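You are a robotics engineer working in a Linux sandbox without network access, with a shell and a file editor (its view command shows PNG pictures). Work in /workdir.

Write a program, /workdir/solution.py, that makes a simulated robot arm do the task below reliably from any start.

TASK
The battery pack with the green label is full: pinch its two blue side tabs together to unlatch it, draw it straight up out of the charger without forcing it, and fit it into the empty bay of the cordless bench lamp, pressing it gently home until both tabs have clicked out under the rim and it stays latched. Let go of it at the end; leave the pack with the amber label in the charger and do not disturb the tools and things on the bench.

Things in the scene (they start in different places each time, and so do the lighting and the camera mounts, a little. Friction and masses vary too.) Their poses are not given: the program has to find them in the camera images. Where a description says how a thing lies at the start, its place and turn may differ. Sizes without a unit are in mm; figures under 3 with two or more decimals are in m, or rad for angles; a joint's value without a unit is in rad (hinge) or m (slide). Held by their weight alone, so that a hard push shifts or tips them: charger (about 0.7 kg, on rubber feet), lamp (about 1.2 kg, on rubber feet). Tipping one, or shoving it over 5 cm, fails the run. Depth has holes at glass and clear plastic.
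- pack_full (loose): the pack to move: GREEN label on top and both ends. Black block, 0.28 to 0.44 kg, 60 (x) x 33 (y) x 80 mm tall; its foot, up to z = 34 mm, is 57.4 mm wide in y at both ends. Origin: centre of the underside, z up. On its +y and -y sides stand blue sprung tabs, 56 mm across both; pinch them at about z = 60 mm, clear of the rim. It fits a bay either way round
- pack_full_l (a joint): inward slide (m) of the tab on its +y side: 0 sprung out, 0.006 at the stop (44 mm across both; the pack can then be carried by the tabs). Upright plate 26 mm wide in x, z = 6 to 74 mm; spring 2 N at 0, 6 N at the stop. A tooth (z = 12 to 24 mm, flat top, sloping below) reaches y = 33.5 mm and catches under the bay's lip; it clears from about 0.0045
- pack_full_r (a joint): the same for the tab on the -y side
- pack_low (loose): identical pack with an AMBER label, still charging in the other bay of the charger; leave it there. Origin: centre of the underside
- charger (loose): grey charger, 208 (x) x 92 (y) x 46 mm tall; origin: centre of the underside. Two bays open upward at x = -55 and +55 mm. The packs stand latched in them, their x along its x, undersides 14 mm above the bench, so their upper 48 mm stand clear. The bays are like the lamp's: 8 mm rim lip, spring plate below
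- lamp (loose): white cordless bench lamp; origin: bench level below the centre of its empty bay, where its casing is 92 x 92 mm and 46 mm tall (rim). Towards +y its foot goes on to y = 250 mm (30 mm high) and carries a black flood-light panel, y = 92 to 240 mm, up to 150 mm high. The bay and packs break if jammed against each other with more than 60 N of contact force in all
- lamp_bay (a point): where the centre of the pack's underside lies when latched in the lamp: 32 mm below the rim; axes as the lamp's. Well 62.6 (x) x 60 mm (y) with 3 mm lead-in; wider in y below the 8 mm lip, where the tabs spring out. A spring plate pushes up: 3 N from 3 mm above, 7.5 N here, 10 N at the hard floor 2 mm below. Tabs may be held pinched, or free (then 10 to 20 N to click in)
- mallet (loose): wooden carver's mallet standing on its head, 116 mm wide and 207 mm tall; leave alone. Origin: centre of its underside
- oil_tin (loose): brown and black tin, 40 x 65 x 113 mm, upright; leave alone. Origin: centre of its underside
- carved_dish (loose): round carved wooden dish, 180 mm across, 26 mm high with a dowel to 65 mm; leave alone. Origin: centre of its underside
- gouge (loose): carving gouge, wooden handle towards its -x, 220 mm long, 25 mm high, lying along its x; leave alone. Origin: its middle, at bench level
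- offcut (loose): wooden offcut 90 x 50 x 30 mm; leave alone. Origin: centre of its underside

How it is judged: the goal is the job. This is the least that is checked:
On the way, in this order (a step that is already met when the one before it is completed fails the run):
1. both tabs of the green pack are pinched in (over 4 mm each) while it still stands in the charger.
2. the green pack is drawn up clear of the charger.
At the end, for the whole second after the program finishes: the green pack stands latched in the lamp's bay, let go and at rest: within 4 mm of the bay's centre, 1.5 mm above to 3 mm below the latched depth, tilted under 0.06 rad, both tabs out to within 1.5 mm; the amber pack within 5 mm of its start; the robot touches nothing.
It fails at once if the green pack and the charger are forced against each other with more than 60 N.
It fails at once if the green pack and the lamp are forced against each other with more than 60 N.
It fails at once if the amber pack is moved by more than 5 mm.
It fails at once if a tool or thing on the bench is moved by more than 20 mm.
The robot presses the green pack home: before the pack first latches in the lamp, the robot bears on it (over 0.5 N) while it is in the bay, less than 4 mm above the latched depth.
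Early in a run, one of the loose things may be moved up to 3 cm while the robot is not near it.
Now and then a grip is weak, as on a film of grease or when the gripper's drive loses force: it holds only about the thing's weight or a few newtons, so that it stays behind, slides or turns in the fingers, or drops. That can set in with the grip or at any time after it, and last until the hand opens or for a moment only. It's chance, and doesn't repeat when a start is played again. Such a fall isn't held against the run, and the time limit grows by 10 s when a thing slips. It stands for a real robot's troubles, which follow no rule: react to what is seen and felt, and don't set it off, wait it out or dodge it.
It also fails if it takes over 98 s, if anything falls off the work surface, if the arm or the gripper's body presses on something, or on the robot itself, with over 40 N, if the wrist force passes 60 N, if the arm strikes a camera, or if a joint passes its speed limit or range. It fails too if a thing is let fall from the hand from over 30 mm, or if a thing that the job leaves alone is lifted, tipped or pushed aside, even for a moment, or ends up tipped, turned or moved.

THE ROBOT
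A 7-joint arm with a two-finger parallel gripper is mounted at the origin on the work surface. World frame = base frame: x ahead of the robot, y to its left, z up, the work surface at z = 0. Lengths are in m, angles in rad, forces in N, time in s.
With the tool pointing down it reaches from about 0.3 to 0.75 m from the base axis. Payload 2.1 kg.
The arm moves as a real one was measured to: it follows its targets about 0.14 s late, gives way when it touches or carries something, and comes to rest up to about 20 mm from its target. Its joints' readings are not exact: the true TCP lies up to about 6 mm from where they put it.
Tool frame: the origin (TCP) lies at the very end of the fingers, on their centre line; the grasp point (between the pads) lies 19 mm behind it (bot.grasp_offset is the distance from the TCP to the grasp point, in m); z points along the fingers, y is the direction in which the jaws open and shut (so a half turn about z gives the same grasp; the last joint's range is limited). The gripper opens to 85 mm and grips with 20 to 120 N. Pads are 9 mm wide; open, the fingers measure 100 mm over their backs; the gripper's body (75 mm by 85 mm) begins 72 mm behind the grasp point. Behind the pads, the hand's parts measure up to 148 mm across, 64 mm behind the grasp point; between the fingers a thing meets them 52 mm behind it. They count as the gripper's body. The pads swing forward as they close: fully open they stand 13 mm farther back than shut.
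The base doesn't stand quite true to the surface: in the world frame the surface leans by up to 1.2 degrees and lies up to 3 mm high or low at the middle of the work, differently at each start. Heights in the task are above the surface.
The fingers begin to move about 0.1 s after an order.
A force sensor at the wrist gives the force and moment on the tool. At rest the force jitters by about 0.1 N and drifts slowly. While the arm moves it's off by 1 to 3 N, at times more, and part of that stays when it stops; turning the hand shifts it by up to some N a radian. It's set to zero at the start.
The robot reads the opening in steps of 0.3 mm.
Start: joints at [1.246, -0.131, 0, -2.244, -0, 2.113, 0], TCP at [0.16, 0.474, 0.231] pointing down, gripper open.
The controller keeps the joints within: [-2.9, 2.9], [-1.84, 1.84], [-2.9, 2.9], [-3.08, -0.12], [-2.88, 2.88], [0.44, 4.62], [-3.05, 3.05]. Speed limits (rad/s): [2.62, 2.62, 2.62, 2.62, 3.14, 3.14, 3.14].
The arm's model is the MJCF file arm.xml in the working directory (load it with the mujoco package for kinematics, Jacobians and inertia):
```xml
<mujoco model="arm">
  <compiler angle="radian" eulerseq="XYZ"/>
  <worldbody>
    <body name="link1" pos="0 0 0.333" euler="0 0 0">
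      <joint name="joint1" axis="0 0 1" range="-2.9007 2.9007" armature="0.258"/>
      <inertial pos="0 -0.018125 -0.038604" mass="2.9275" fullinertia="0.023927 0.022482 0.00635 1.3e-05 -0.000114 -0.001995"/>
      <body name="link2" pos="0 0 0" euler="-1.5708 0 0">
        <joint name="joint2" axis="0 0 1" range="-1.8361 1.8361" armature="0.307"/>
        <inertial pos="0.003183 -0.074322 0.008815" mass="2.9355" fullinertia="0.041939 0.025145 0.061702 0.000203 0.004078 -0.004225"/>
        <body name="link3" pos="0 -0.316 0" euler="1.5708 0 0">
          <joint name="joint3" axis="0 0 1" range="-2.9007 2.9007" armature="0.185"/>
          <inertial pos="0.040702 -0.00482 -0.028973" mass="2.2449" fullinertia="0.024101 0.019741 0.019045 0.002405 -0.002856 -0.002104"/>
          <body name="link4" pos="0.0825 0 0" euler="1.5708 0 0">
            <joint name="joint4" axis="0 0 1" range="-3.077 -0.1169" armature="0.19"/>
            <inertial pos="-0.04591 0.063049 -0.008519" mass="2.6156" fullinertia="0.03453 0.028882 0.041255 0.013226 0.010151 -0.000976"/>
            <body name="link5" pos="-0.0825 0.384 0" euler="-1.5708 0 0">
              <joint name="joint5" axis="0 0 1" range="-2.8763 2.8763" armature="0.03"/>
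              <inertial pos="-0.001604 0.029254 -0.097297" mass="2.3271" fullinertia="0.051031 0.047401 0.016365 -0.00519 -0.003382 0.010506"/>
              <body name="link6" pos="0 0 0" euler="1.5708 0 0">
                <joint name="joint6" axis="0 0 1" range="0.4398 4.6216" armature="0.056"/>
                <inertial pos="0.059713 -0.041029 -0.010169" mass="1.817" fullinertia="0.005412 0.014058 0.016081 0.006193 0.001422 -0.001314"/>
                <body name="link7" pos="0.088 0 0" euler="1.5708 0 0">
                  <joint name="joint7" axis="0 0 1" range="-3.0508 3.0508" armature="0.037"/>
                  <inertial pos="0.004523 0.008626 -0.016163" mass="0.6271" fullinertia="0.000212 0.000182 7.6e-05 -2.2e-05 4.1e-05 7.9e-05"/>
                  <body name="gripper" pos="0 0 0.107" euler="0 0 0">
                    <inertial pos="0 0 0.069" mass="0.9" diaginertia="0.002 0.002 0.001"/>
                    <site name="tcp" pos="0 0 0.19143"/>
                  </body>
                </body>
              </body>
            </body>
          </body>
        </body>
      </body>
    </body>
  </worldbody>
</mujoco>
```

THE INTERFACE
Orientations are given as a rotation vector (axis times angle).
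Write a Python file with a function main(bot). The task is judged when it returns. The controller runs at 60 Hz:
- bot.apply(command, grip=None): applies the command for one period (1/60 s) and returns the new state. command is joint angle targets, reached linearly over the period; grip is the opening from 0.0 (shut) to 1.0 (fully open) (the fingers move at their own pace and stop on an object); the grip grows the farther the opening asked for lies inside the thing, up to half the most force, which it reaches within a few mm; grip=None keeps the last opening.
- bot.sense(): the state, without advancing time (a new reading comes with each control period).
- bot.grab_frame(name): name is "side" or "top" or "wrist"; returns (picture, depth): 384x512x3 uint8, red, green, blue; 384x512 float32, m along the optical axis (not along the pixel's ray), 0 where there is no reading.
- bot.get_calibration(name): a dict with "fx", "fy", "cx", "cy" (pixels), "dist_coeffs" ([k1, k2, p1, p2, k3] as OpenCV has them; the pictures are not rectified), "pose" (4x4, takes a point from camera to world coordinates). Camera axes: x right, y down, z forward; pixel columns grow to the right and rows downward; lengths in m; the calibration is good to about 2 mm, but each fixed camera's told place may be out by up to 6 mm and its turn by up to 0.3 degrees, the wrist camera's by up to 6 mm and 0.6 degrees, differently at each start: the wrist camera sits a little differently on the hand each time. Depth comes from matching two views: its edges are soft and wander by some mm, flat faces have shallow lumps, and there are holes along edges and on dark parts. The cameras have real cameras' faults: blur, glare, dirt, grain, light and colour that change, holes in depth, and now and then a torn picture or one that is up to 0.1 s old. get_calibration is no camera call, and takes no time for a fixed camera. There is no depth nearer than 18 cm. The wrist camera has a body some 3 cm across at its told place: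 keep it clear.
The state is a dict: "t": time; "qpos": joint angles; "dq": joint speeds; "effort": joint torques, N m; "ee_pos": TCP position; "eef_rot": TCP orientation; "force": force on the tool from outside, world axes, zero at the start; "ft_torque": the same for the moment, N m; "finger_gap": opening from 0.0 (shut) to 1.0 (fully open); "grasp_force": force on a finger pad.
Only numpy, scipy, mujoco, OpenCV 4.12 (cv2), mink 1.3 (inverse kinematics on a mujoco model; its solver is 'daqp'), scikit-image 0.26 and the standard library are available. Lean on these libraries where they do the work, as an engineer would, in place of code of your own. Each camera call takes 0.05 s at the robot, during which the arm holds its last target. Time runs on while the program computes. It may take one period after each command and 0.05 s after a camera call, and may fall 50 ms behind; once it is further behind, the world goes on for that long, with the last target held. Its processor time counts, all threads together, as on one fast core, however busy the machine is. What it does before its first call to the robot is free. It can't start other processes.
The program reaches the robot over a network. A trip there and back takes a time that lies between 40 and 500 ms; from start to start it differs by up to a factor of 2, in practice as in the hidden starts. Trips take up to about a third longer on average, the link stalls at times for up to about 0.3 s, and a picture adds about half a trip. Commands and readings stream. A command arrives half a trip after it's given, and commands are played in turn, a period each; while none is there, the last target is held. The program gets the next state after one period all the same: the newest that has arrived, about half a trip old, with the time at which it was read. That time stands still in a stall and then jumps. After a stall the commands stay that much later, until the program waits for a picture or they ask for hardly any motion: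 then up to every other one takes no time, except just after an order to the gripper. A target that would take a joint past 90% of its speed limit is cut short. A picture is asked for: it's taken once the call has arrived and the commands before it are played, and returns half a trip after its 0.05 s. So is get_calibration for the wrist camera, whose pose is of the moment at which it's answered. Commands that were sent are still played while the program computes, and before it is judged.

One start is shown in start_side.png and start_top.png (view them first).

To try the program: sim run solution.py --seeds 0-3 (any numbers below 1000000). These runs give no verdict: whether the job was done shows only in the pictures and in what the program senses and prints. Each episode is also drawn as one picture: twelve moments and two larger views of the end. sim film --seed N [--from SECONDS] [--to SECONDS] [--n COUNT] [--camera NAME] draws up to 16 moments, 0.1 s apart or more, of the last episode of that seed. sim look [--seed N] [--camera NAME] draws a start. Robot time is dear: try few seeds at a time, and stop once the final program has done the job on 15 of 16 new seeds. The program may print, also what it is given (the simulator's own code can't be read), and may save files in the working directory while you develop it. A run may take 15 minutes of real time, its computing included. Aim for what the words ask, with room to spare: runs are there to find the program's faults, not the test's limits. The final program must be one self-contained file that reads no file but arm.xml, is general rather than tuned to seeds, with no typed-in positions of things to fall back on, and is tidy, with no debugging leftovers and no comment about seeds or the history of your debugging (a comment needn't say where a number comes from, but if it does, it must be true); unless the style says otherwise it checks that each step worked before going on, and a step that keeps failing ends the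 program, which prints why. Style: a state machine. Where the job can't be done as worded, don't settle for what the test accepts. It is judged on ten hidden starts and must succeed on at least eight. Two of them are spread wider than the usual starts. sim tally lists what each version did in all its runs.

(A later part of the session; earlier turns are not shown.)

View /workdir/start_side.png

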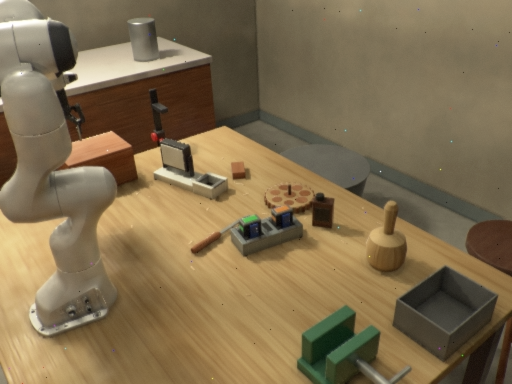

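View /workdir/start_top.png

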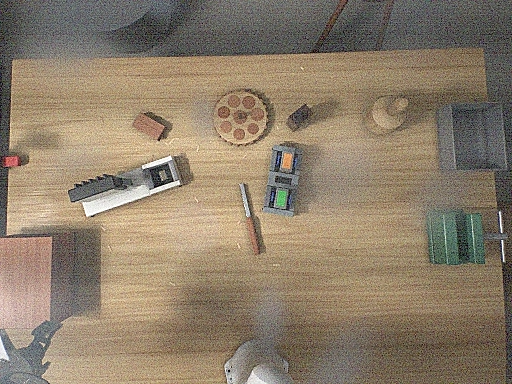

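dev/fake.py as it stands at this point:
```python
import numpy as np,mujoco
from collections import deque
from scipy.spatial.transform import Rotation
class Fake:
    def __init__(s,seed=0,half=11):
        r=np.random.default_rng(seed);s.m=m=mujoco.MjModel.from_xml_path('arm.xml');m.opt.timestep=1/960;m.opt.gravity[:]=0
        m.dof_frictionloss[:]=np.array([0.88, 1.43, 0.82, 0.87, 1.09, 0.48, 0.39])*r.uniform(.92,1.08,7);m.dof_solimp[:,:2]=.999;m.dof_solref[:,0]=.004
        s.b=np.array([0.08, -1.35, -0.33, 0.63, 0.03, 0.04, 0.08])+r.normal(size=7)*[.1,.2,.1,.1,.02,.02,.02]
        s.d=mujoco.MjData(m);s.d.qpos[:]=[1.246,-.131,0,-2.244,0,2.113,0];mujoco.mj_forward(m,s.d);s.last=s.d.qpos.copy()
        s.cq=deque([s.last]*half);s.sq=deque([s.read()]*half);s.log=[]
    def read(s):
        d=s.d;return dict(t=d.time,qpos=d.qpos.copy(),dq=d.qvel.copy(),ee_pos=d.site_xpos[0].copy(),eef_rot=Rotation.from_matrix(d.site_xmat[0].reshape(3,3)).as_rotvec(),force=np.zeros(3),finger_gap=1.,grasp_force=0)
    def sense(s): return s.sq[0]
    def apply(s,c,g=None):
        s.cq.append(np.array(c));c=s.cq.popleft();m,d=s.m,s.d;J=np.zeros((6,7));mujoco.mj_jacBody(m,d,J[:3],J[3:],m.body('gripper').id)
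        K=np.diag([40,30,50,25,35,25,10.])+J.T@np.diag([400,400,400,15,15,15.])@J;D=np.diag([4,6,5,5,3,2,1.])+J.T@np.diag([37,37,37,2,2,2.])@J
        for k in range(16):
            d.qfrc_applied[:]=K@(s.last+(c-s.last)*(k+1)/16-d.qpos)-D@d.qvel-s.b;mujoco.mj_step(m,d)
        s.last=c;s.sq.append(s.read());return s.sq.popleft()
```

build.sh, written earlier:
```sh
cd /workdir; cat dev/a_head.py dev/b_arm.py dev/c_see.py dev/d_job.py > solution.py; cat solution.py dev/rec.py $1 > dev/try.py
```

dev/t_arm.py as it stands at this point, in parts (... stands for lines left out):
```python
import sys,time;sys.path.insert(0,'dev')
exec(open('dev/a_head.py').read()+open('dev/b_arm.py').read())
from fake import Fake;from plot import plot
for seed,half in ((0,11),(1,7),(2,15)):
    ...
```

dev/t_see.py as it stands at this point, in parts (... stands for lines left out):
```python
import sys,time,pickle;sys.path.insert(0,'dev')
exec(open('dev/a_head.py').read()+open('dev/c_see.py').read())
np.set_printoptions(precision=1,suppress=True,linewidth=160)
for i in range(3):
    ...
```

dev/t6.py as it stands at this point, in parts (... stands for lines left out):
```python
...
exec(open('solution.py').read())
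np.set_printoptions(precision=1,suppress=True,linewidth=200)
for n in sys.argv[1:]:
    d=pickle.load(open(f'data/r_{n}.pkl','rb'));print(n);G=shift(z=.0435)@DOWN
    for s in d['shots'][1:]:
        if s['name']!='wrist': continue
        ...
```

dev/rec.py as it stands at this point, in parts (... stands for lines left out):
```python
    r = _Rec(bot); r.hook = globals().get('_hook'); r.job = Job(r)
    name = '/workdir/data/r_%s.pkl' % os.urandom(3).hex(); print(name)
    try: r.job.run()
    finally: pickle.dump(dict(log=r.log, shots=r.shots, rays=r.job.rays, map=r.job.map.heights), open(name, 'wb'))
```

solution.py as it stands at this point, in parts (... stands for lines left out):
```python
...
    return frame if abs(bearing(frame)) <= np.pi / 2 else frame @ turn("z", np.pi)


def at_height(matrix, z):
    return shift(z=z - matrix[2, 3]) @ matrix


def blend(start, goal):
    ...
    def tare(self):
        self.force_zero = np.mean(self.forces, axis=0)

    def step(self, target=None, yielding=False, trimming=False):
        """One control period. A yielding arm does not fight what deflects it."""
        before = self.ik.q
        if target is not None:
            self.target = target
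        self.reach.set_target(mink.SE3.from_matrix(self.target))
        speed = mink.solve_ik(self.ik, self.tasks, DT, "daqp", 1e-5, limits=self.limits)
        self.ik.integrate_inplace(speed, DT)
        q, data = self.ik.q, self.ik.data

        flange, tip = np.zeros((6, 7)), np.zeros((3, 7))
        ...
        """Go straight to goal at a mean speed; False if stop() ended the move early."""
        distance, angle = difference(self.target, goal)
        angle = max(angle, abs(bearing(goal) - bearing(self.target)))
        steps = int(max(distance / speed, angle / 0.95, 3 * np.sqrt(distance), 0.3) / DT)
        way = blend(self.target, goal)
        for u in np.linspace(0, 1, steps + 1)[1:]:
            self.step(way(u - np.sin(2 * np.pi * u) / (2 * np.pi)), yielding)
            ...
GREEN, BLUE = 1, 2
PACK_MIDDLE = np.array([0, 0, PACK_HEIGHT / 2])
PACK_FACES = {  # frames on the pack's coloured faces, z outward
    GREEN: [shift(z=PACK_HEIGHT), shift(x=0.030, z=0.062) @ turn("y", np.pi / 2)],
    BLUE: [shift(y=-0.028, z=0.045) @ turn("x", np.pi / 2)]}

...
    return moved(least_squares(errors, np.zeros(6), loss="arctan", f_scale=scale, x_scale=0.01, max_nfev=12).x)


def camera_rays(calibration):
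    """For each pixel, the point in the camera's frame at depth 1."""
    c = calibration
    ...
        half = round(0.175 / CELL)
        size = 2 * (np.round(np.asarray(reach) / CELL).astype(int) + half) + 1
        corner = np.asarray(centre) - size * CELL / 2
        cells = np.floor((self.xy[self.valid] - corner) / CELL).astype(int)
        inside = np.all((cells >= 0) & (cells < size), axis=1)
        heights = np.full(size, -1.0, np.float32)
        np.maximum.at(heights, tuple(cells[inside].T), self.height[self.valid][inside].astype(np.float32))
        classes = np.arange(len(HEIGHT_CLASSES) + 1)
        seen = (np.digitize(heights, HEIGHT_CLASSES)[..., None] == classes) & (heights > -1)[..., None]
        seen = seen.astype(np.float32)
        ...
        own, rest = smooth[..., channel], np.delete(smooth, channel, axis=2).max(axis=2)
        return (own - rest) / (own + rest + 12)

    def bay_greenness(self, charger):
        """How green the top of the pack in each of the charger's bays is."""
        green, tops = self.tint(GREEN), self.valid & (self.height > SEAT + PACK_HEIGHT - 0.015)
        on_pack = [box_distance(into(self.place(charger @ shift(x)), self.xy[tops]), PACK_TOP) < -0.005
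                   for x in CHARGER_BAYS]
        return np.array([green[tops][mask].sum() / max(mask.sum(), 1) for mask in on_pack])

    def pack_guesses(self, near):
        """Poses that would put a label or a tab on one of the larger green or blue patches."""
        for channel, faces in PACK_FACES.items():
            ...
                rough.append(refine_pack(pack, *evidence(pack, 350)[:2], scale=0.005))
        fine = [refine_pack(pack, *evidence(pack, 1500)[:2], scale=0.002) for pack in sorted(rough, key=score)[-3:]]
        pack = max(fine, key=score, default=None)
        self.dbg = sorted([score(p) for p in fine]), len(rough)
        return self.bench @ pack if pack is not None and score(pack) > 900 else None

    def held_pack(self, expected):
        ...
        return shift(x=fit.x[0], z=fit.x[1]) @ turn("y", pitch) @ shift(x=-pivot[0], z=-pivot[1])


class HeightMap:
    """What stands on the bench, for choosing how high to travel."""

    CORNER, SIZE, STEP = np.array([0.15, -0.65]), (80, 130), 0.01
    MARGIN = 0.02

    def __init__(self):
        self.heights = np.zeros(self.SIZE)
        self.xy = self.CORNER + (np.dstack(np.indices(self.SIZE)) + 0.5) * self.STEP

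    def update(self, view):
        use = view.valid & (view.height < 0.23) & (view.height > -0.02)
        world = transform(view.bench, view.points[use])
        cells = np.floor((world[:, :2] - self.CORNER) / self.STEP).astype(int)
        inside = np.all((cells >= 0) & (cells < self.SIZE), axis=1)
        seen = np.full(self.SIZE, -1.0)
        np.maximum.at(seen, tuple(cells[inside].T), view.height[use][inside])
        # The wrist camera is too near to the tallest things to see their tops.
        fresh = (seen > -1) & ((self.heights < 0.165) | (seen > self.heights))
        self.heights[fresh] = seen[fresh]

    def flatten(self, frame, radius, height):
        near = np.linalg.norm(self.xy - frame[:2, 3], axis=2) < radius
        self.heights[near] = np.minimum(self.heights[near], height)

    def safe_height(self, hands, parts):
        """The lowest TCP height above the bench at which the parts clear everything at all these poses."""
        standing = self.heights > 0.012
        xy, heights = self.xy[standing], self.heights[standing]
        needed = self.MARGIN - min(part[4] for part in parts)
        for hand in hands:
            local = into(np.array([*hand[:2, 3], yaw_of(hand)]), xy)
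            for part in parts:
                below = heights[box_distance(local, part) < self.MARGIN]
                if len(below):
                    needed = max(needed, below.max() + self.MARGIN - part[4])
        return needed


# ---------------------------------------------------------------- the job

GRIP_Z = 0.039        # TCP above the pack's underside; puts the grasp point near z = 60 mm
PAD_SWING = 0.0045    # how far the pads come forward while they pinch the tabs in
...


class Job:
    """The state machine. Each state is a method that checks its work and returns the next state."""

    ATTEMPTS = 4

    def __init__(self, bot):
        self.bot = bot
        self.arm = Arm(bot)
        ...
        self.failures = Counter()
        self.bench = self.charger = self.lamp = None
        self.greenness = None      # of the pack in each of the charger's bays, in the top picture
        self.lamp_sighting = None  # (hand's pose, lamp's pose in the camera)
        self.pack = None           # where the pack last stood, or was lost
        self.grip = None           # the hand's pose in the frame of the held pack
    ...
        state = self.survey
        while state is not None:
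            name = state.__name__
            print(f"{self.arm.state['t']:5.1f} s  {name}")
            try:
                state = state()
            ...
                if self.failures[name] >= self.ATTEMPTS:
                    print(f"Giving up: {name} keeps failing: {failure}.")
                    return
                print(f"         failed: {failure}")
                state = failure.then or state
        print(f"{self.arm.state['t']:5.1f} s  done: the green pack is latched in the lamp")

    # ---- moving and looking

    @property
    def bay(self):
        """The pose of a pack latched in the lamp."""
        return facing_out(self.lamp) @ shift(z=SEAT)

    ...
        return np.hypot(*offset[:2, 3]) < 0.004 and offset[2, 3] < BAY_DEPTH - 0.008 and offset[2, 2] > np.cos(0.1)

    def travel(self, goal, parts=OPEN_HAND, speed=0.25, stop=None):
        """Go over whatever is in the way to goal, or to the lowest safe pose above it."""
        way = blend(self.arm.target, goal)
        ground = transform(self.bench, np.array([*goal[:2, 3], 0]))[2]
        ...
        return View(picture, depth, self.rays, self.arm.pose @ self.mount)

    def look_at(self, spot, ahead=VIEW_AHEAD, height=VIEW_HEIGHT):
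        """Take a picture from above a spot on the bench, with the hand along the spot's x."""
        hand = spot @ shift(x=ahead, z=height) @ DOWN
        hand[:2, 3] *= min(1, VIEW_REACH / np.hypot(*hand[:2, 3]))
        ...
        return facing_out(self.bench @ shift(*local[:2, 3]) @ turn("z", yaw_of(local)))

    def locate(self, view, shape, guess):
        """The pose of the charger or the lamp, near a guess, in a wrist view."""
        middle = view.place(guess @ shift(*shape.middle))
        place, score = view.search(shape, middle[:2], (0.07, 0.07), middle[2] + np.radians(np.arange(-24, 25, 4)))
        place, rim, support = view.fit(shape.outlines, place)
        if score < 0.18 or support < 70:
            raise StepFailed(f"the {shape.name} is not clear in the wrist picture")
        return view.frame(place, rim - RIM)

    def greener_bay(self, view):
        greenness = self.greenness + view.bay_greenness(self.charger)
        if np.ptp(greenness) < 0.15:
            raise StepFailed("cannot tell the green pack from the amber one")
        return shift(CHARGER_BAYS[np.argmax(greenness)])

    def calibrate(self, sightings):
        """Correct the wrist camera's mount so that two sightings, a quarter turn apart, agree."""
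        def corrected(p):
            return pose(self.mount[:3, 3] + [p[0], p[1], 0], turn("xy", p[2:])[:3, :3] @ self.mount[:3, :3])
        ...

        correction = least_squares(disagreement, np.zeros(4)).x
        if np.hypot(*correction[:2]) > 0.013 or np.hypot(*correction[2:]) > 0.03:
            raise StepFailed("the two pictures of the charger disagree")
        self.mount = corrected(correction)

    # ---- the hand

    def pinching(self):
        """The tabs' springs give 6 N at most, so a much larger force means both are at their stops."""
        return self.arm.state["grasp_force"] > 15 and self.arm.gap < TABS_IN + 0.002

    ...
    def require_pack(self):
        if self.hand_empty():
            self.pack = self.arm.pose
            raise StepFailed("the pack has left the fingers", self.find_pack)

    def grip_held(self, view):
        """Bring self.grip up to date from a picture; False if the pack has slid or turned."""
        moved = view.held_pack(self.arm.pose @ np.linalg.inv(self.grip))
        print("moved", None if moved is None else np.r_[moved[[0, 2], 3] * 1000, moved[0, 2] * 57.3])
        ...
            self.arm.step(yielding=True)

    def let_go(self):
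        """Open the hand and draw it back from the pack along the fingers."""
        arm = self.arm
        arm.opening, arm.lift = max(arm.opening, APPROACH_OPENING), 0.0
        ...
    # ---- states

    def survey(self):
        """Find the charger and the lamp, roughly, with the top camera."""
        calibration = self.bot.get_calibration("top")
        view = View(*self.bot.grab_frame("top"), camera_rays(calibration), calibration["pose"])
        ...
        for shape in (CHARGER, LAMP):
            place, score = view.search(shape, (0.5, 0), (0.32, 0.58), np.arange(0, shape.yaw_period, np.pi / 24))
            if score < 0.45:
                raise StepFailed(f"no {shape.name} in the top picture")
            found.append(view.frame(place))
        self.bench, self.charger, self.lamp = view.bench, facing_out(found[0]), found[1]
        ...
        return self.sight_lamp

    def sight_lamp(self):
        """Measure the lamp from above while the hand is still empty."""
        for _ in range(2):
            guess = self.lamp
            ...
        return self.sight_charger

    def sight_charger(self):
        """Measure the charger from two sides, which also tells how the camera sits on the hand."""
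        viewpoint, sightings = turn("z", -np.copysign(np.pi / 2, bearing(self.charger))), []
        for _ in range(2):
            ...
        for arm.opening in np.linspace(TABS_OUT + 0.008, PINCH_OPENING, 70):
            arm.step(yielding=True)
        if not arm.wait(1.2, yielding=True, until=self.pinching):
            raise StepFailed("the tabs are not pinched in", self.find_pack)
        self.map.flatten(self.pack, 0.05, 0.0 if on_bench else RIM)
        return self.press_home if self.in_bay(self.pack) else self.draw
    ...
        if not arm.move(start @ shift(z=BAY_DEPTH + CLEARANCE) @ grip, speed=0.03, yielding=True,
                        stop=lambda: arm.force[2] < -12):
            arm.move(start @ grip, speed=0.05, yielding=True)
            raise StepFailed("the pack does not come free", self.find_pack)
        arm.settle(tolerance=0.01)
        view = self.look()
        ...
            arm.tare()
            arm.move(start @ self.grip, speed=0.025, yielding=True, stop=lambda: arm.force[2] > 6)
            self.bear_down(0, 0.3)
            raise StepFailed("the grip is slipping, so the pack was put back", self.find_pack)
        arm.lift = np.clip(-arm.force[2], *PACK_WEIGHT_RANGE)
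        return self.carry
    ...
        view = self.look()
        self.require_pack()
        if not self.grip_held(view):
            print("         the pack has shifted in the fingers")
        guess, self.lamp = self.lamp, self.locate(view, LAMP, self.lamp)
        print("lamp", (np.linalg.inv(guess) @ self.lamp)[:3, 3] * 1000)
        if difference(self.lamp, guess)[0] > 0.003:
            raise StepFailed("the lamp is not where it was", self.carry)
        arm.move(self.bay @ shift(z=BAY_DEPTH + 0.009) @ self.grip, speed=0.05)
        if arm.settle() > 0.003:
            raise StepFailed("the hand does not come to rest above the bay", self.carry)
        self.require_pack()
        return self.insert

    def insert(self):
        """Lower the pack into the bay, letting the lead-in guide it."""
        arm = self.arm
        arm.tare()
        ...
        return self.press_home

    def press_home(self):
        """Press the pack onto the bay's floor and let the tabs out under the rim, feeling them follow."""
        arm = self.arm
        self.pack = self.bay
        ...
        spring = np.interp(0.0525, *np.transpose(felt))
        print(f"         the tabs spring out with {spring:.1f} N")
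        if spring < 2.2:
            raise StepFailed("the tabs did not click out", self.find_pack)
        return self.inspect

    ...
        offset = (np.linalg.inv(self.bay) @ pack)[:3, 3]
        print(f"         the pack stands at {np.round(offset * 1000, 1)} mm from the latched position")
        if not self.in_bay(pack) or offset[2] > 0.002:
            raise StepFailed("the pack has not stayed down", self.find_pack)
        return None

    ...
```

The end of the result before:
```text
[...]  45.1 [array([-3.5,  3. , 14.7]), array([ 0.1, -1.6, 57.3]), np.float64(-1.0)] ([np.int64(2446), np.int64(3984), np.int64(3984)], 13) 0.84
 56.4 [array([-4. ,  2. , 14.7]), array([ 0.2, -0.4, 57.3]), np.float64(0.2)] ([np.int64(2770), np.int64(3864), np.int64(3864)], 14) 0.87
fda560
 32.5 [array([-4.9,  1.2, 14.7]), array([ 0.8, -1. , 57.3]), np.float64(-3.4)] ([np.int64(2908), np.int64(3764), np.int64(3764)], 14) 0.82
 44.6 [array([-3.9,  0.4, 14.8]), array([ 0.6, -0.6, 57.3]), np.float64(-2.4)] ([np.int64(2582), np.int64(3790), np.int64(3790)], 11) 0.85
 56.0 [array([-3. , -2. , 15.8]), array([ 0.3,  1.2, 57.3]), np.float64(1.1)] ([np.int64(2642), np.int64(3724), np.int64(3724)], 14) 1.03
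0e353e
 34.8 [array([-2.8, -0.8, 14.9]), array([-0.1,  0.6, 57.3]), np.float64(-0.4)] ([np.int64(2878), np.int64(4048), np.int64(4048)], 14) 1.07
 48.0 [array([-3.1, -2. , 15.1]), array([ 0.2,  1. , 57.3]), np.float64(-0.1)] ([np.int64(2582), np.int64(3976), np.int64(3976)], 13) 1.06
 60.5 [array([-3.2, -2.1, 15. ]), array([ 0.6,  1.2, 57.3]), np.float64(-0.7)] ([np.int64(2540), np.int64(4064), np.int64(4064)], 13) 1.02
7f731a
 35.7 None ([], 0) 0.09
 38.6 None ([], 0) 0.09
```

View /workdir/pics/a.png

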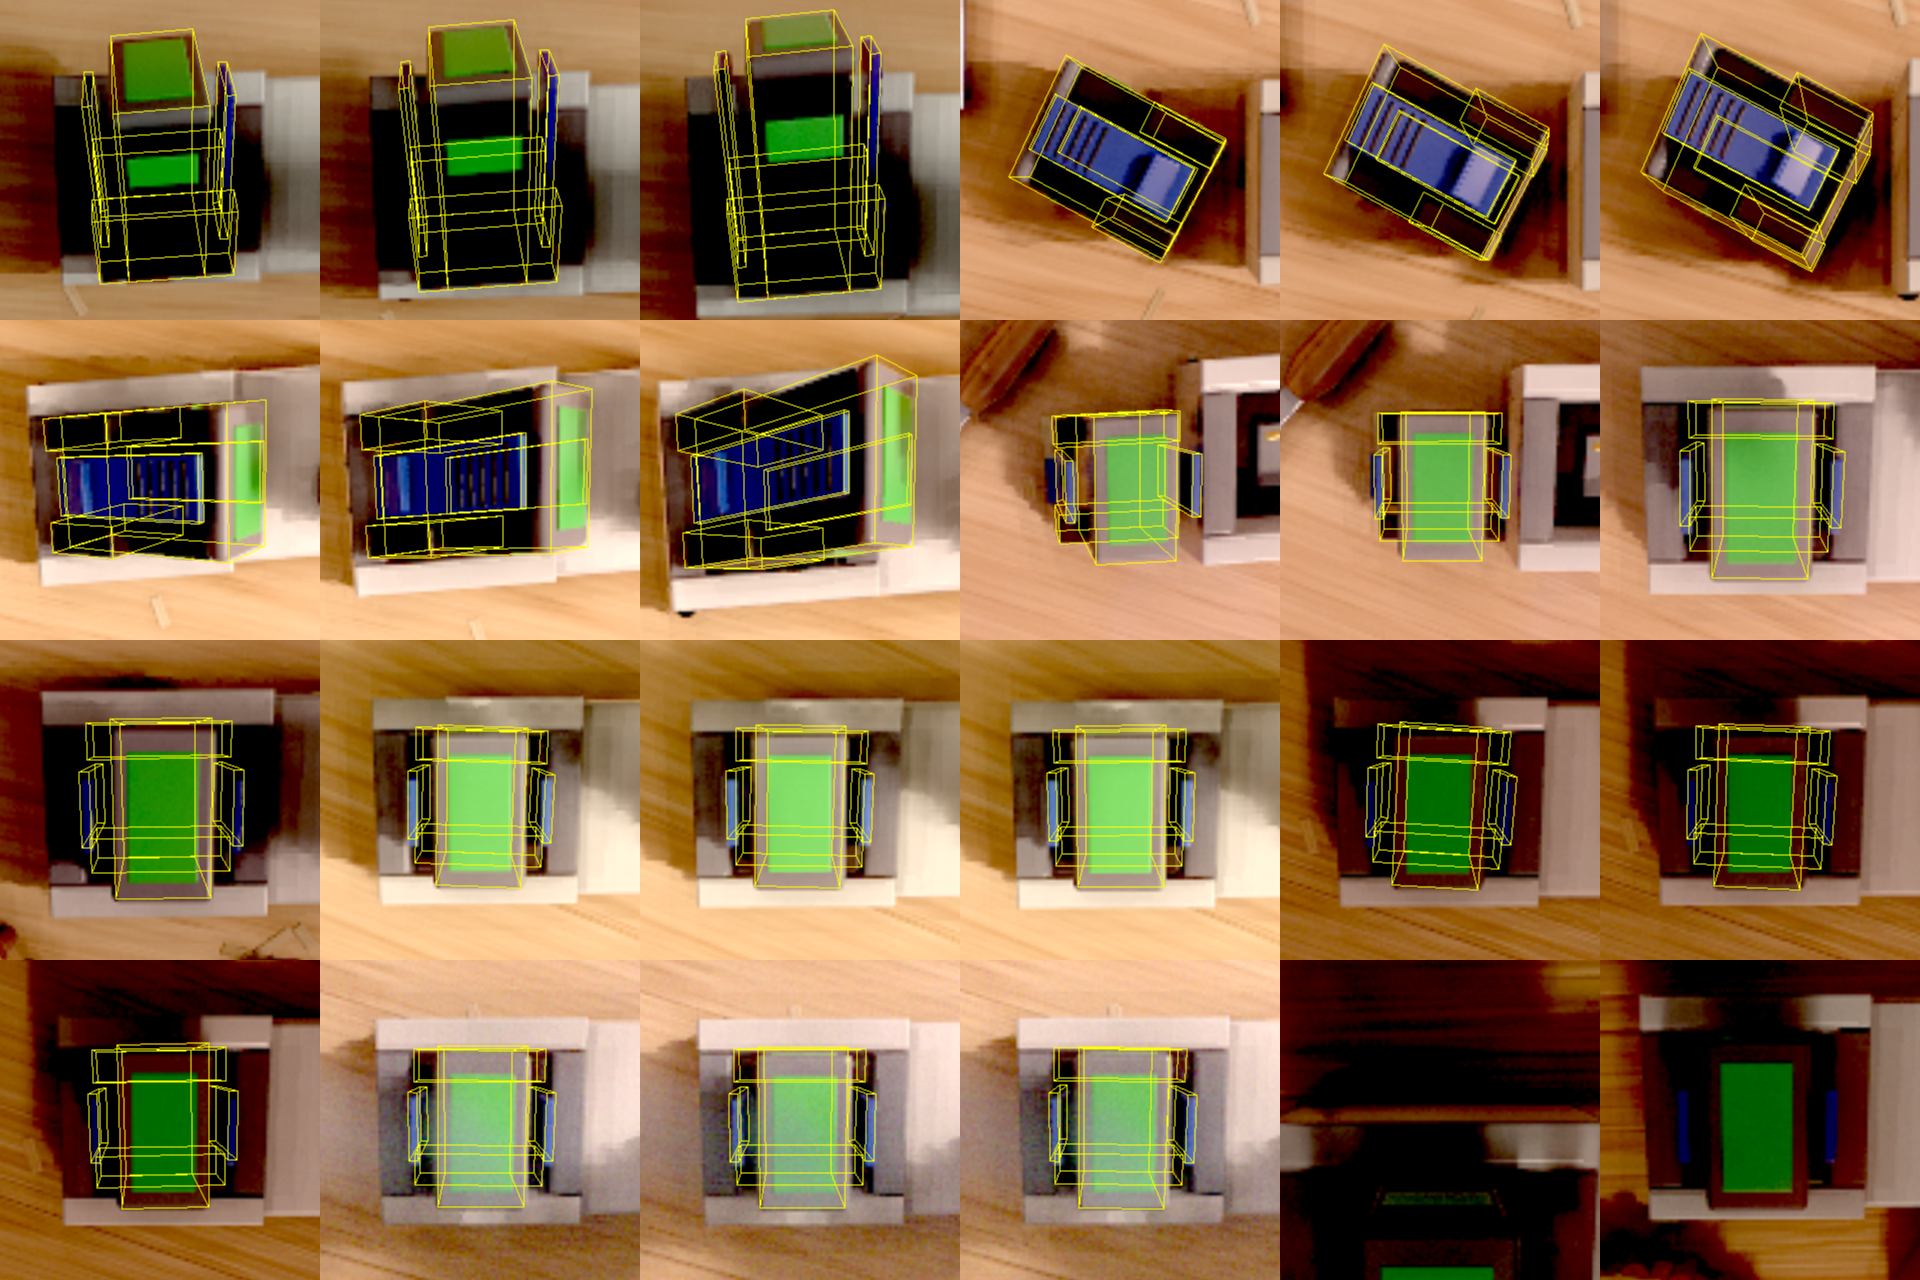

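```bash
cd /workdir; python - <<'E'
def rep(a,b):
    global s
    assert a in s,a
    s=s.replace(a,b)
def between(a,b,new):
    global s
    i=s.index(a);j=s.index(b,i) if b else len(s);s=s[:i]+new+s[j:]
p='dev/a_head.py';s=open(p).read()
rep("def at_height(matrix, z):\n    return shift(z=z - matrix[2, 3]) @ matrix\n",'''def lean(matrix):
    """Angle of a frame's z axis from the vertical line."""
    return np.arccos(min(1, abs(matrix[2, 2])))
''')
open(p,'w').write(s)

p='dev/b_arm.py';s=open(p).read()
rep('''        self.reach.set_target(mink.SE3.from_matrix(self.target))
        speed = mink.solve_ik(self.ik, self.tasks, DT, "daqp", 1e-5, limits=self.limits)
        self.ik.integrate_inplace(speed, DT)
''','''        speed = self.solve(self.ik, self.target, DT)
''')
rep('''    def step(self''','''    def solve(self, configuration, target, period):
        """Advance a configuration towards a pose of the hand; returns the joint speeds."""
        self.reach.set_target(mink.SE3.from_matrix(target))
        speed = mink.solve_ik(configuration, self.tasks, period, "daqp", 1e-5, limits=self.limits)
        configuration.integrate_inplace(speed, period)
        return speed

    def can_reach(self, goal):
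        """Rehearse the straight move to goal on the model."""
        trial, way = mink.Configuration(self.model, self.ik.q), blend(self.target, goal)
        for u in np.linspace(0, 1, 50):
            self.solve(trial, way(u), 0.05)
            distance, angle = difference(trial.get_transform_frame_to_world("tcp", "site").as_matrix(), way(u))
            if distance > 0.003 or angle > 0.02:
                return False
        return True

    def step(self''')
rep('''        steps = int(max(distance / speed, angle / 0.95, 3 * np.sqrt(distance), 0.3) / DT)
''','''        tilt = np.linalg.norm(goal[:3, 2] - self.target[:3, 2])
        steps = int(max(distance / speed, angle / 0.95, tilt / 0.35, 3 * np.sqrt(distance), 0.3) / DT)
''')
open(p,'w').write(s)

p='dev/c_see.py';s=open(p).read()
rep("shift(x=0.030, z=0.062)","shift(x=0.030, z=0.052)")
rep("        self.dbg = sorted([score(p) for p in fine]), len(rough)\n","")
between("class HeightMap",None,'''class HeightMap:
    """What stands on the bench, for keeping the hand clear of it."""

    CORNER, SIZE = np.array([0.15, -0.65]), (160, 260)

    def __init__(self, bench):
        self.bench = bench
        self.heights = np.zeros(self.SIZE, np.float32)
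        self.xy = self.CORNER + (np.dstack(np.indices(self.SIZE)) + 0.5) * CELL

    def update(self, view, without_pack=None):
        points = view.points[view.valid & (view.height < 0.23) & (view.height > -0.02)]
        world = transform(view.bench, points)
        if without_pack is not None:
            keep = pack_distance(without_pack, world) > 0.015
            points, world = points[keep], world[keep]
        seen = highest(world[:, :2], points[:, 2], self.CORNER, self.SIZE)
        # The wrist camera is too near to the tallest things to see their tops.
        fresh = (seen > -1) & ((self.heights < 0.165) | (seen > self.heights))
        self.heights[fresh] = seen[fresh]

    def flatten(self, frame, radius, height):
        near = np.linalg.norm(self.xy - frame[:2, 3], axis=2) < radius
        self.heights[near] = np.minimum(self.heights[near], height)

    def widened(self, margin):
        size = 2 * round(margin / CELL) + 1
        return cv2.dilate(self.heights, cv2.getStructuringElement(cv2.MORPH_ELLIPSE, (size, size)))

    def clearance(self, points, margin):
        """The least height of any of the points above what stands within margin of it."""
        cells = np.clip(((points[:, :2] - self.CORNER) / CELL).astype(int), 0, np.subtract(self.SIZE, 1))
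        above_bench = transform(np.linalg.inv(self.bench), points)[:, 2]
        return np.min(above_bench - self.widened(margin)[tuple(cells.T)])

    def free_spots(self, radius):
        """Points of the bench with nothing within radius, on a coarse grid."""
        return self.xy[::8, ::8][self.widened(radius)[::8, ::8] < 0.006]


''')
between("        cells = np.floor((self.xy[self.valid]","        classes = np.arange","        heights = highest(self.xy[self.valid], self.height[self.valid], corner, size)\n")
rep("def camera_rays",'''def highest(xy, heights, corner, size):
    """A grid with the greatest height in each cell, and -1 where there is none."""
    cells = np.floor((xy - corner) / CELL).astype(int)
    inside = np.all((cells >= 0) & (cells < size), axis=1)
    grid = np.full(size, -1.0)
    np.maximum.at(grid, tuple(cells[inside].T), heights[inside])
    return grid


def camera_rays''')
rep('''    def bay_greenness(self, charger):''','''    def over(self, frame, box, margin):
        """Marks the pixels that show something over a box on the bench, widened by margin."""
        return self.valid & (box_distance(into(self.place(frame), self.xy), box) < margin)

    def bay_greenness(self, charger):''')
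between("        green, tops = self.tint","    def pack_guesses",'''        green, high = self.tint(GREEN), self.height > SEAT + PACK_HEIGHT - 0.015
        tops = [high & self.over(charger @ shift(x), PACK_TOP, -0.005) for x in CHARGER_BAYS]
        return np.array([green[top].sum() / max(top.sum(), 1) for top in tops])

''')
open(p,'w').write(s)
E
cat > dev/d_job.py <<'E'
# ---------------------------------------------------------------- the job

GRIP_Z = 0.039        # TCP above the pack's underside; puts the pads' middle near z = 60 mm
PAD_SWING = 0.0045    # how far the pads come forward while they pinch the tabs in
APPROACH_OPENING = 0.078
PINCH_OPENING = 0.034
PRESS_FORCE = 13.0
CLEARANCE = 0.028     # of the carried pack above a rim
VIEW_HEIGHT = 0.17
VIEW_AHEAD = 0.04     # the hand stands past a thing so that the fingers do not hide it
VIEW_REACH = 0.75


def box_points(low, high, spacing=0.015):
    axes = [np.linspace(a, b, int(np.ceil((b - a) / spacing)) + 1) for a, b in zip(low, high)]
    return np.array(list(product(*axes)))


OPEN_HAND = np.concatenate([  # in the tool frame
    box_points((-0.006, -0.047, -0.045), (0.006, -0.030, -0.004)),     # fingers
    box_points((-0.006, 0.030, -0.045), (0.006, 0.047, -0.004)),
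    box_points((-0.018, -0.058, -0.070), (0.018, 0.058, -0.045)),      # their links
    box_points((-0.020, -0.074, -0.130), (0.020, 0.074, -0.070)),
    box_points((-0.040, -0.045, -0.190), (0.040, 0.045, -0.090)),      # body
    box_points((-0.090, -0.025, -0.200), (-0.040, 0.025, -0.150)),     # camera
    box_points((-0.060, -0.060, -0.270), (0.060, 0.060, -0.190), 0.03),  # wrist
    box_points((-0.120, -0.120, -0.360), (0.120, 0.120, -0.270), 0.03)])
PACK_HULL = box_points((-0.030, -0.030, 0), (0.030, 0.030, PACK_HEIGHT))


class Job:
    """The state machine. Each state is a method that checks its work and returns the next state.

    survey > sight_lamp > sight_charger > pinch > draw > carry > line_up > insert > press_home > inspect
    After a slip: back_off > find_pack > pinch, by way of pick_up > stand_up if the pack has toppled.
    """

    ATTEMPTS = 4

    def __init__(self, bot):
        self.bot = bot
        self.arm = Arm(bot)
        wrist = bot.get_calibration("wrist")
        self.rays = camera_rays(wrist)
        self.mount = np.linalg.inv(self.arm.pose) @ wrist["pose"]
        self.failures = Counter()
        self.map = self.charger = self.lamp = None
        self.greenness = None      # of the pack in each of the charger's bays, in the top picture
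        self.green_x = None        # the green pack's bay, along the charger
        self.lamp_sighting = None  # (hand's pose, lamp's pose in the camera)
        self.pack = None           # where the pack last stood, or was lost
        self.grip = None           # the hand's pose in the pack's frame

    def run(self):
        state = self.survey
        while state is not None:
            name = state.__name__
            print(f"{self.arm.state['t']:5.1f} s  {name}")
            try:
                state = state()
            except StepFailed as failure:
                self.failures[name] += 1
                if self.failures[name] >= self.ATTEMPTS:
                    print(f"Giving up, {name} keeps failing: {failure}.")
                    return
                print(f"         failed: {failure}")
                state = failure.then or state
        print(f"{self.arm.state['t']:5.1f} s  done: the green pack is latched in the lamp")

    # ---- places

    @property
    def bay(self):
        """The pose of a pack latched in the lamp."""
        return facing_out(self.lamp) @ shift(z=SEAT)

    @property
    def charger_bay(self):
        return self.charger @ shift(x=self.green_x, z=SEAT)

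    @staticmethod
    def stands_in(pack, bay):
        offset = np.linalg.inv(bay) @ pack
        return np.hypot(*offset[:2, 3]) < 0.008 and offset[2, 3] < BAY_DEPTH - 0.008 and lean(offset) < 0.1

    def on_bench(self, frame):
        local = np.linalg.inv(self.map.bench) @ frame
        return facing_out(self.map.bench @ shift(*local[:2, 3]) @ turn("z", yaw_of(local)))

    def has_room(self, hand):
        """Whether the open hand can come in to a pose along its fingers."""
        points = np.concatenate([transform(hand @ shift(z=-back), OPEN_HAND) for back in (0, 0.03, 0.06)])
        wrist = transform(hand, np.array([0, 0, -0.3]))
        return np.hypot(*wrist[:2]) > 0.28 and self.map.clearance(points, 0.005) > 0.002

    # ---- moving and looking

    def travel(self, goal, laden=False, speed=0.25, stop=None):
        """Go over whatever is in the way to goal, or to the lowest safe pose above it."""
        body = np.r_[OPEN_HAND, transform(np.linalg.inv(self.grip), PACK_HULL)] if laden else OPEN_HAND
        start = self.arm.target
        level = blend(shift(z=goal[2, 3] - start[2, 3]) @ start, goal)
        swept = np.concatenate([transform(level(u), body) for u in np.linspace(0, 1, 30)])
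        route = [shift(z=max(0, 0.02 - self.map.clearance(swept, 0.02))) @ goal]
        climb = route[0][2, 3] - start[2, 3]
        if climb > 0.01 and self.map.clearance(swept + [0, 0, start[2, 3] - goal[2, 3]], 0.02) < 0.01:
            route.insert(0, shift(z=climb) @ start)
        return all(self.arm.move(waypoint, speed, stop=stop) for waypoint in route)

    def look(self):
        self.arm.settle(tolerance=0.01)
        picture, depth = self.bot.grab_frame("wrist")
        self.arm.step()
        return View(picture, depth, self.rays, self.arm.pose @ self.mount)

    def look_at(self, spot, ahead=VIEW_AHEAD, height=VIEW_HEIGHT):
        """Take a picture from above a spot on the bench, with the hand along the spot's x."""
        hand = spot @ shift(x=ahead, z=height) @ DOWN
        hand[:2, 3] *= min(1, VIEW_REACH / np.hypot(*hand[:2, 3]))
        self.travel(hand)
        return self.look()

    @staticmethod
    def locate(view, shape, guess):
        """The pose of the charger or the lamp, near a guess, in a wrist view."""
        middle = view.place(guess @ shift(*shape.middle))
        place, score = view.search(shape, middle[:2], (0.07, 0.07), middle[2] + np.radians(np.arange(-24, 25, 4)))
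        place, rim, support = view.fit(shape.outlines, place)
        if score < 0.18 or support < 70:
            raise StepFailed(f"the {shape.name} is not clear in the wrist picture")
        return view.frame(place, rim - RIM)

    def calibrate(self, sightings):
        """Correct the wrist camera's mount so that two sightings, a quarter turn apart, agree."""
        def corrected(p):
            return pose(self.mount[:3, 3] + [p[0], p[1], 0], turn("xy", p[2:])[:3, :3] @ self.mount[:3, :3])

        def disagreement(p):
            first, second = (hand @ corrected(p) @ thing for hand, thing in sightings)
            return (first - second)[:2, 2:].ravel()

        correction = least_squares(disagreement, np.zeros(4)).x
        if np.hypot(*correction[:2]) > 0.011 or np.hypot(*correction[2:]) > 0.03:
            raise StepFailed("the two pictures of the charger disagree")
        self.mount = corrected(correction)

    # ---- the hand

    def clamped(self):
        """The tabs' springs give 6 N at most, so a much larger force means both are at their stops."""
        return self.arm.state["grasp_force"] > 15

    def hand_empty(self):
        return self.arm.state["grasp_force"] < 0.3

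    def require_pack(self):
        if self.hand_empty():
            self.pack = self.arm.pose
            raise StepFailed("the pack has left the fingers", self.back_off)

    def grip_held(self, view):
        """Bring self.grip up to date from a picture; False if the pack has slid or turned."""
        moved = view.held_pack(self.arm.pose @ np.linalg.inv(self.grip))
        if moved is None:
            return False
        self.grip = np.linalg.inv(moved) @ self.grip
        return abs(moved[2, 3]) < 0.005 and lean(moved) < 0.06

    def close_on_pack(self, standoff):
        """Come in along the fingers to self.grip, feeling for obstacles, and close them."""
        arm, hand = self.arm, self.pack @ self.grip
        arm.opening = APPROACH_OPENING
        self.travel(hand @ shift(z=-standoff))
        arm.move(hand @ shift(z=-standoff))
        arm.settle(tolerance=0.002)
        arm.tare()
        if not arm.move(hand, speed=0.035, stop=lambda: np.linalg.norm(arm.force) > 5) or arm.settle() > 0.003:
            raise StepFailed("the fingers met something on the way in", self.back_off)
        arm.tare()
        for arm.opening in np.linspace(TABS_OUT + 0.010, PINCH_OPENING, 75):
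            arm.step(yielding=True)
        if not arm.wait(1.2, yielding=True, until=self.clamped):
            raise StepFailed("the fingers have no firm hold", self.back_off)
        self.grip = self.grip @ shift(z=-PAD_SWING)

    def pull_free(self, distance):
        """Draw the held pack back along the fingers, trying it with a slight pull first."""
        arm, start = self.arm, self.pack @ self.grip
        arm.lift = np.mean(PACK_WEIGHT_RANGE)

        def stuck():
            return arm.force[2] < -9

        arm.move(start @ shift(z=-0.012), speed=0.02, yielding=True)
        if (arm.wait(0.4, yielding=True, until=stuck)
                or not arm.move(start @ shift(z=-distance), speed=0.035, yielding=True, stop=stuck)):
            arm.move(start, speed=0.05, yielding=True)
            raise StepFailed("the pack does not come free", self.back_off)

    def set_down(self, place):
        """Lower the held pack to a place until it stands."""
        arm = self.arm
        arm.tare()
        arm.move(place @ self.grip, speed=0.025, yielding=True, stop=lambda: arm.force[2] > 6)
        self.bear_down(2, 0.4)
        self.pack = place

    def bear_down(self, force, seconds):
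        for self.arm.lift in np.linspace(self.arm.lift, -force, round(seconds / DT)):
            self.arm.step(yielding=True)
        self.arm.wait(0.4, yielding=True)

    def let_go(self):
        """Open the hand and draw it back from the pack along the fingers."""
        arm = self.arm
        arm.opening, arm.lift = APPROACH_OPENING, 0.0
        arm.wait(0.5, yielding=True)
        arm.move(arm.pose @ shift(z=-0.065), speed=0.08)

    # ---- states: the job

    def survey(self):
        """Find the charger and the lamp, roughly, with the top camera."""
        calibration = self.bot.get_calibration("top")
        view = View(*self.bot.grab_frame("top"), camera_rays(calibration), calibration["pose"])
        found = []
        for shape in (CHARGER, LAMP):
            place, score = view.search(shape, (0.5, 0), (0.32, 0.58), np.arange(0, shape.yaw_period, np.pi / 24))
            if score < 0.45:
                raise StepFailed(f"no {shape.name} in the top picture")
            found.append(view.frame(place))
        self.charger, self.lamp = facing_out(found[0]), found[1]
        self.greenness = view.bay_greenness(self.charger)
        self.map = HeightMap(view.bench)
        self.map.update(view)
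        self.map.flatten(self.arm.pose, 0.13, 0.15)  # the hand itself
        return self.sight_lamp

    def sight_lamp(self):
        """Measure the lamp from above while the hand is still empty."""
        for _ in range(2):
            guess = self.lamp
            view = self.look_at(facing_out(guess))
            self.map.update(view)
            self.lamp = self.locate(view, LAMP, guess)
            if difference(self.lamp, guess)[0] < 0.03:
                break
        self.lamp_sighting = (self.arm.pose, np.linalg.inv(view.camera) @ self.lamp)
        return self.sight_charger

    def sight_charger(self):
        """Measure the charger from two sides, which also tells how the camera sits on the hand."""
        sightings = []

        def sight(viewpoint):
            view = self.look_at(self.charger @ viewpoint)
            self.map.update(view)
            self.charger = self.locate(view, CHARGER, self.charger)
            sightings.append((self.arm.pose, np.linalg.inv(view.camera) @ self.charger))
            return view

        across = sight(turn("z", -np.copysign(np.pi / 2, bearing(self.charger))))
        greenness = self.greenness + across.bay_greenness(self.charger)
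        if np.ptp(greenness) < 0.15:
            raise StepFailed("cannot tell the green pack from the amber one")
        self.green_x = CHARGER_BAYS[np.argmax(greenness)]
        along = sight(shift(x=self.green_x))
        self.calibrate(sightings)
        self.charger, self.lamp = (hand @ self.mount @ thing for hand, thing in (sightings[1], self.lamp_sighting))
        self.map.bench = along.bench
        self.pack, self.grip = self.charger_bay, shift(z=GRIP_Z) @ DOWN
        self.map.flatten(self.pack, 0.05, RIM)
        return self.pinch

    def pinch(self):
        """Put the fingers round the standing pack and press both tabs in."""
        self.close_on_pack(standoff=PACK_HEIGHT + 0.005 - self.grip[2, 3])
        if self.arm.gap > TABS_IN + 0.002:
            raise StepFailed("the tabs are not pinched in", self.back_off)
        return self.press_home if self.stands_in(self.pack, self.bay) else self.draw

    def draw(self):
        """Draw the pack straight up, and see that it has come along."""
        self.pull_free(BAY_DEPTH + CLEARANCE)
        view = self.look()
        self.require_pack()
        if not (self.grip_held(view) and self.clamped()):
            self.set_down(self.pack)
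            raise StepFailed("the grip is slipping, so the pack was put back", self.back_off)
        self.arm.lift = np.clip(-self.arm.force[2], *PACK_WEIGHT_RANGE)
        return self.carry

    def carry(self):
        self.travel(self.bay @ shift(z=BAY_DEPTH + CLEARANCE) @ self.grip, laden=True, speed=0.17, stop=self.hand_empty)
        self.require_pack()
        return self.line_up

    def line_up(self):
        """Above the bay, measure the lamp and the pack's foot in one picture, and bring them into line."""
        view = self.look()
        self.require_pack()
        if not self.grip_held(view):
            print("         the pack has shifted in the fingers")
        guess, self.lamp = self.lamp, self.locate(view, LAMP, self.lamp)
        if difference(self.lamp, guess)[0] > 0.003:
            print("         the lamp is not where it was")
            self.travel(self.bay @ shift(z=BAY_DEPTH + CLEARANCE) @ self.grip, laden=True, speed=0.1)
            self.lamp = self.locate(self.look(), LAMP, self.lamp)
        self.arm.move(self.bay @ shift(z=BAY_DEPTH + 0.009) @ self.grip, speed=0.05)
        error = self.arm.settle()
        self.require_pack()
        if error > 0.003:
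            raise StepFailed("the hand does not come to rest above the bay", self.carry)
        return self.insert

    def insert(self):
        """Lower the pack into the bay, letting the lead-in guide it."""
        arm = self.arm
        arm.tare()
        arm.move(self.bay @ self.grip, speed=0.02, yielding=True, stop=lambda: arm.force[2] > 15)
        arm.wait(0.4, yielding=True)
        self.require_pack()
        self.pack = arm.pose @ np.linalg.inv(self.grip)
        if self.stands_in(self.pack, self.bay):
            return self.press_home
        arm.move(self.bay @ shift(z=BAY_DEPTH + CLEARANCE) @ self.grip, speed=0.05, yielding=True)
        raise StepFailed("the pack catches on the rim", self.stand_up if self.failures["insert"] else self.line_up)

    def press_home(self):
        """Press the pack onto the bay's floor and let the tabs out under the rim, feeling them follow."""
        arm = self.arm
        self.pack = self.bay
        arm.move(self.bay @ shift(z=-0.002) @ self.grip, speed=0.02, yielding=True)
        self.bear_down(PRESS_FORCE, 0.8)
        felt = []
        for arm.opening in np.r_[np.linspace(TABS_IN, TABS_OUT + 0.004, 80), np.full(30, TABS_OUT + 0.004)]:
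            arm.lift = np.interp(arm.opening, (TABS_IN, TABS_OUT - 0.002, TABS_OUT + 0.002), (-PRESS_FORCE, -6, 0))
            arm.step(yielding=True)
            felt.append((arm.gap, arm.state["grasp_force"]))
        # At 52.5 mm two free tabs bear on the pads with 3 N; a tab held in by the lip no longer does.
        spring = np.interp(0.0525, *np.transpose(felt))
        print(f"         the tabs follow the fingers with {spring:.1f} N")
        if spring < 2.2:
            raise StepFailed("the tabs did not click out", self.back_off)
        self.let_go()
        return self.inspect

    def inspect(self):
        """See that the pack, let go, has stayed down."""
        view = self.look_at(facing_out(self.lamp), height=0.14)
        self.lamp = self.locate(view, LAMP, self.lamp)
        top = view.height[view.over(self.bay, PACK_TOP, -0.004)]
        proud = np.median(top) - view.point(self.bay)[2] - PACK_HEIGHT if len(top) > 50 else np.inf
        print(f"         the pack's top stands {proud * 1000:+.1f} mm from its latched height")
        if not -0.003 < proud < 0.002:
            raise StepFailed("the pack has not stayed down", self.find_pack)
        return None

    # ---- states: recovery

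    def back_off(self):
        self.let_go()
        return self.find_pack

    def find_pack(self):
        """Look for the pack round where it was last known to be, and choose how to take hold of it."""
        spot, ahead = self.on_bench(self.pack), VIEW_AHEAD + 0.04 * self.failures["find_pack"]
        amber = self.charger @ shift(x=-self.green_x)
        for _ in range(2):
            view = self.look_at(spot, ahead)
            pack = view.loose_pack(view.over(spot, PACK_TOP, 0.2) & ~view.over(amber, PACK_TOP, 0.02))
            if pack is None:
                raise StepFailed("the pack is nowhere in sight")
            self.pack = pack
            if difference(self.on_bench(pack), spot)[0] < 0.09:
                break
            spot, ahead = self.on_bench(pack), VIEW_AHEAD
        self.map.update(view, without_pack=pack)
        print(f"         the pack is at {np.round(pack[:3, 3], 3)}, leaning {np.degrees(lean(pack)):.0f} degrees")

        for bay in (self.bay, self.charger_bay):
            if self.stands_in(pack, bay):
                self.pack, self.grip = bay @ shift(z=(np.linalg.inv(bay) @ pack)[2, 3]), shift(z=GRIP_Z) @ DOWN
                return self.pinch
        if pack[2, 2] > np.cos(0.2):
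            self.pack = facing_out(pack)
            for higher in (0, 0.006, 0.012):
                self.grip = shift(z=GRIP_Z + higher) @ DOWN
                if self.has_room(self.pack @ self.grip):
                    return self.pinch
        self.grip = self.slanted_grip()
        return self.pick_up

    def slanted_grip(self):
        """A grip, across the tabs or the ends, that shares the turn upright between picking up and setting down."""
        options = []
        for quarter, pitch, z, shallow in product(range(4), np.radians(np.arange(-60, 61, 10)), (0.052, 0.062), (0, 0.008)):
            grip = shift(z=z) @ turn("yz", [pitch, quarter * np.pi / 2]) @ DOWN @ shift(z=self.bot.grasp_offset - shallow)
            hand = self.pack @ grip
            if hand[2, 2] < -0.5 and abs(bearing(hand)) < 2.2:
                cost = lean(hand) ** 2 + pitch ** 2 + 0.05 * abs(bearing(hand)) + 10 * shallow + 2 * z
                options.append((cost, grip))
        for _, grip in sorted(options, key=lambda option: option[0]):
            if self.has_room(self.pack @ grip) and self.arm.can_reach(self.pack @ grip):
                return grip
        raise StepFailed("there is no way to take hold of the pack as it lies")

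    def pick_up(self):
        """Lift a pack that has toppled or is hemmed in."""
        self.close_on_pack(standoff=0.075)
        self.pull_free(0.05)
        self.arm.wait(0.4)
        self.require_pack()
        return self.stand_up

    def stand_up(self):
        """Stand the held pack on a free part of the bench, to be gripped afresh."""
        arm = self.arm
        spots = [xy for xy in self.map.free_spots(0.07) if 0.38 < np.hypot(*xy) < 0.68]
        spots.sort(key=lambda xy: np.linalg.norm(xy - arm.target[:2, 3]))
        places = [self.map.bench @ shift(*xy) @ turn("z", yaw)
                  for xy, yaw in product(spots[:25], np.arange(0, 2 * np.pi, np.pi / 6))]
        places.sort(key=lambda place: np.dot(difference(place @ self.grip, arm.target), (1, 0.15)))
        place = next((place for place in places if abs(bearing(place @ self.grip)) < 2.2
                      and self.has_room(place @ self.grip) and arm.can_reach(place @ self.grip)), None)
        if place is None:
            raise StepFailed("there is no free place to stand the pack")
        above = place @ shift(z=0.02) @ self.grip
        self.travel(above, laden=True, speed=0.12, stop=self.hand_empty)
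        self.require_pack()
        arm.move(above, speed=0.08)
        arm.settle(tolerance=0.005)
        self.set_down(place @ shift(z=-0.004))
        return self.back_off


def main(bot):
    Job(bot).run()
E
sed -i 's/map=r.job.map.heights/map=r.job.map.heights, bench=r.job.map.bench/' dev/rec.py
sh dev/build.sh dev/hook_drop.py
cat > dev/t8.py <<'E'
# offline rehearsal of the recovery planner on recorded drops, with the local arm model
import sys,pickle,time;sys.path.insert(0,'dev')
exec(open('solution.py').read());from fake import Fake
np.set_printoptions(precision=2,suppress=True,linewidth=200)
for n in sys.argv[1:]:
    d=pickle.load(open(f'data/r_{n}.pkl','rb'));S=d['shots'];b=Fake();b.grasp_offset=.0187
    b.get_calibration=lambda n:dict(fx=214.81,fy=214.81,cx=255.5,cy=191.5,dist_coeffs=np.zeros(5),pose=np.eye(4))
    j=Job(b);H=lambda s:pose(s['st']['ee_pos'],Rotation.from_rotvec(s['st']['eef_rot']).as_matrix());V=lambda s:View(s['im'],s['dep'],d['rays'],H(s)@s['mount'])
    v=View(S[0]['im'],S[0]['dep'],camera_rays(S[0]['cal']),S[0]['cal']['pose']);j.map=HeightMap(v.bench);j.map.update(v);j.map.flatten(j.arm.pose,.13,.15)
    for s in S[1:4]: v=V(s);j.map.update(v)
    j.map.bench=v.bench;j.map.flatten(S[4]['pack'],.05,RIM);s=S[5];j.lamp,j.charger,j.pack,j.mount=s['lamp'],s['charger'],s['pack'],s['mount'];j.green_x=(np.linalg.inv(j.charger)@S[4]['pack'])[0,3]
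    j.arm.move(H(s));j.look_at=lambda *a,**k:V(s);t=time.process_time();nx=j.find_pack();print(n,nx.__name__,'cpu %.2f'%(time.process_time()-t),'hand lean',np.degrees(lean(j.pack@j.grip)).round(),'grip',j.grip[:3,1:].T.ravel())
    if nx.__name__=='pick_up':
        j.clamped=lambda:True;j.hand_empty=lambda:False;t0=b.d.time;st=j.arm.step;err=[]
        def step(*a,**k): st(*a,**k);err.append((difference(j.arm.ik.get_transform_frame_to_world('tcp','site').as_matrix(),j.arm.target)[0],abs(b.d.qvel).max()))
        j.arm.step=step;j.pull_free=lambda dd:j.arm.move(j.pack@j.grip@shift(z=-dd));j.bear_down=lambda *a:0
        j.pick_up();print('  q',j.arm.ik.q);j.stand_up();print('  q',j.arm.ik.q,'place',j.pack[:3,3],'time %.1f'%(b.d.time-t0),'max ik err, speed',np.max(err,0)*[1e3,1])
E
python dev/t8.py 067b63 43f5e2 d583db 57a41e
```

```text
         the pack is at [0.44 0.21 0.05], leaning 56 degrees
067b63 pick_up cpu 1.19 hand lean 26.0 grip [ 0.   -1.    0.   -0.5  -0.   -0.87 -0.01 -0.    0.04]
  q [ 0.35 -0.25 -0.   -2.89 -1.06  3.07  1.24]
  q [ 0.27  0.77  0.   -1.43  0.15  1.71  0.21] place [0.55 0.19 0.  ] time 11.9 max ik err, speed [0.13 2.24]
         the pack is at [0.58 0.17 0.04], leaning 84 degrees
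43f5e2 pick_up cpu 0.73 hand lean 46.0 grip [ 1.   -0.    0.    0.    0.77 -0.64  0.    0.01  0.04]
  q [-0.13  0.41  0.   -2.18  1.17  2.25  0.74]
  q [ 0.35  0.4  -0.   -2.27 -1.8   2.5   2.52] place [ 0.59  0.11 -0.  ] time 13.4 max ik err, speed [0.08 1.77]
         the pack is at [0.42 0.11 0.03], leaning 45 degrees
d583db pick_up cpu 1.08 hand lean 15.0 grip [ 1.   -0.    0.    0.    0.5  -0.87  0.    0.01  0.04]
  q [ 0.48 -0.05  0.   -2.52 -0.37  2.37 -1.11]
  q [-0.05  0.55  0.   -1.87  0.49  2.05 -2.45] place [ 0.55  0.07 -0.01] time 12.2 max ik err, speed [0.03 1.39]
         the pack is at [0.49 0.06 0.  ], leaning 2 degrees
57a41e pinch cpu 0.77 hand lean 2.0 grip [ 0.   -1.    0.    0.   -0.   -1.    0.    0.    0.05]
```

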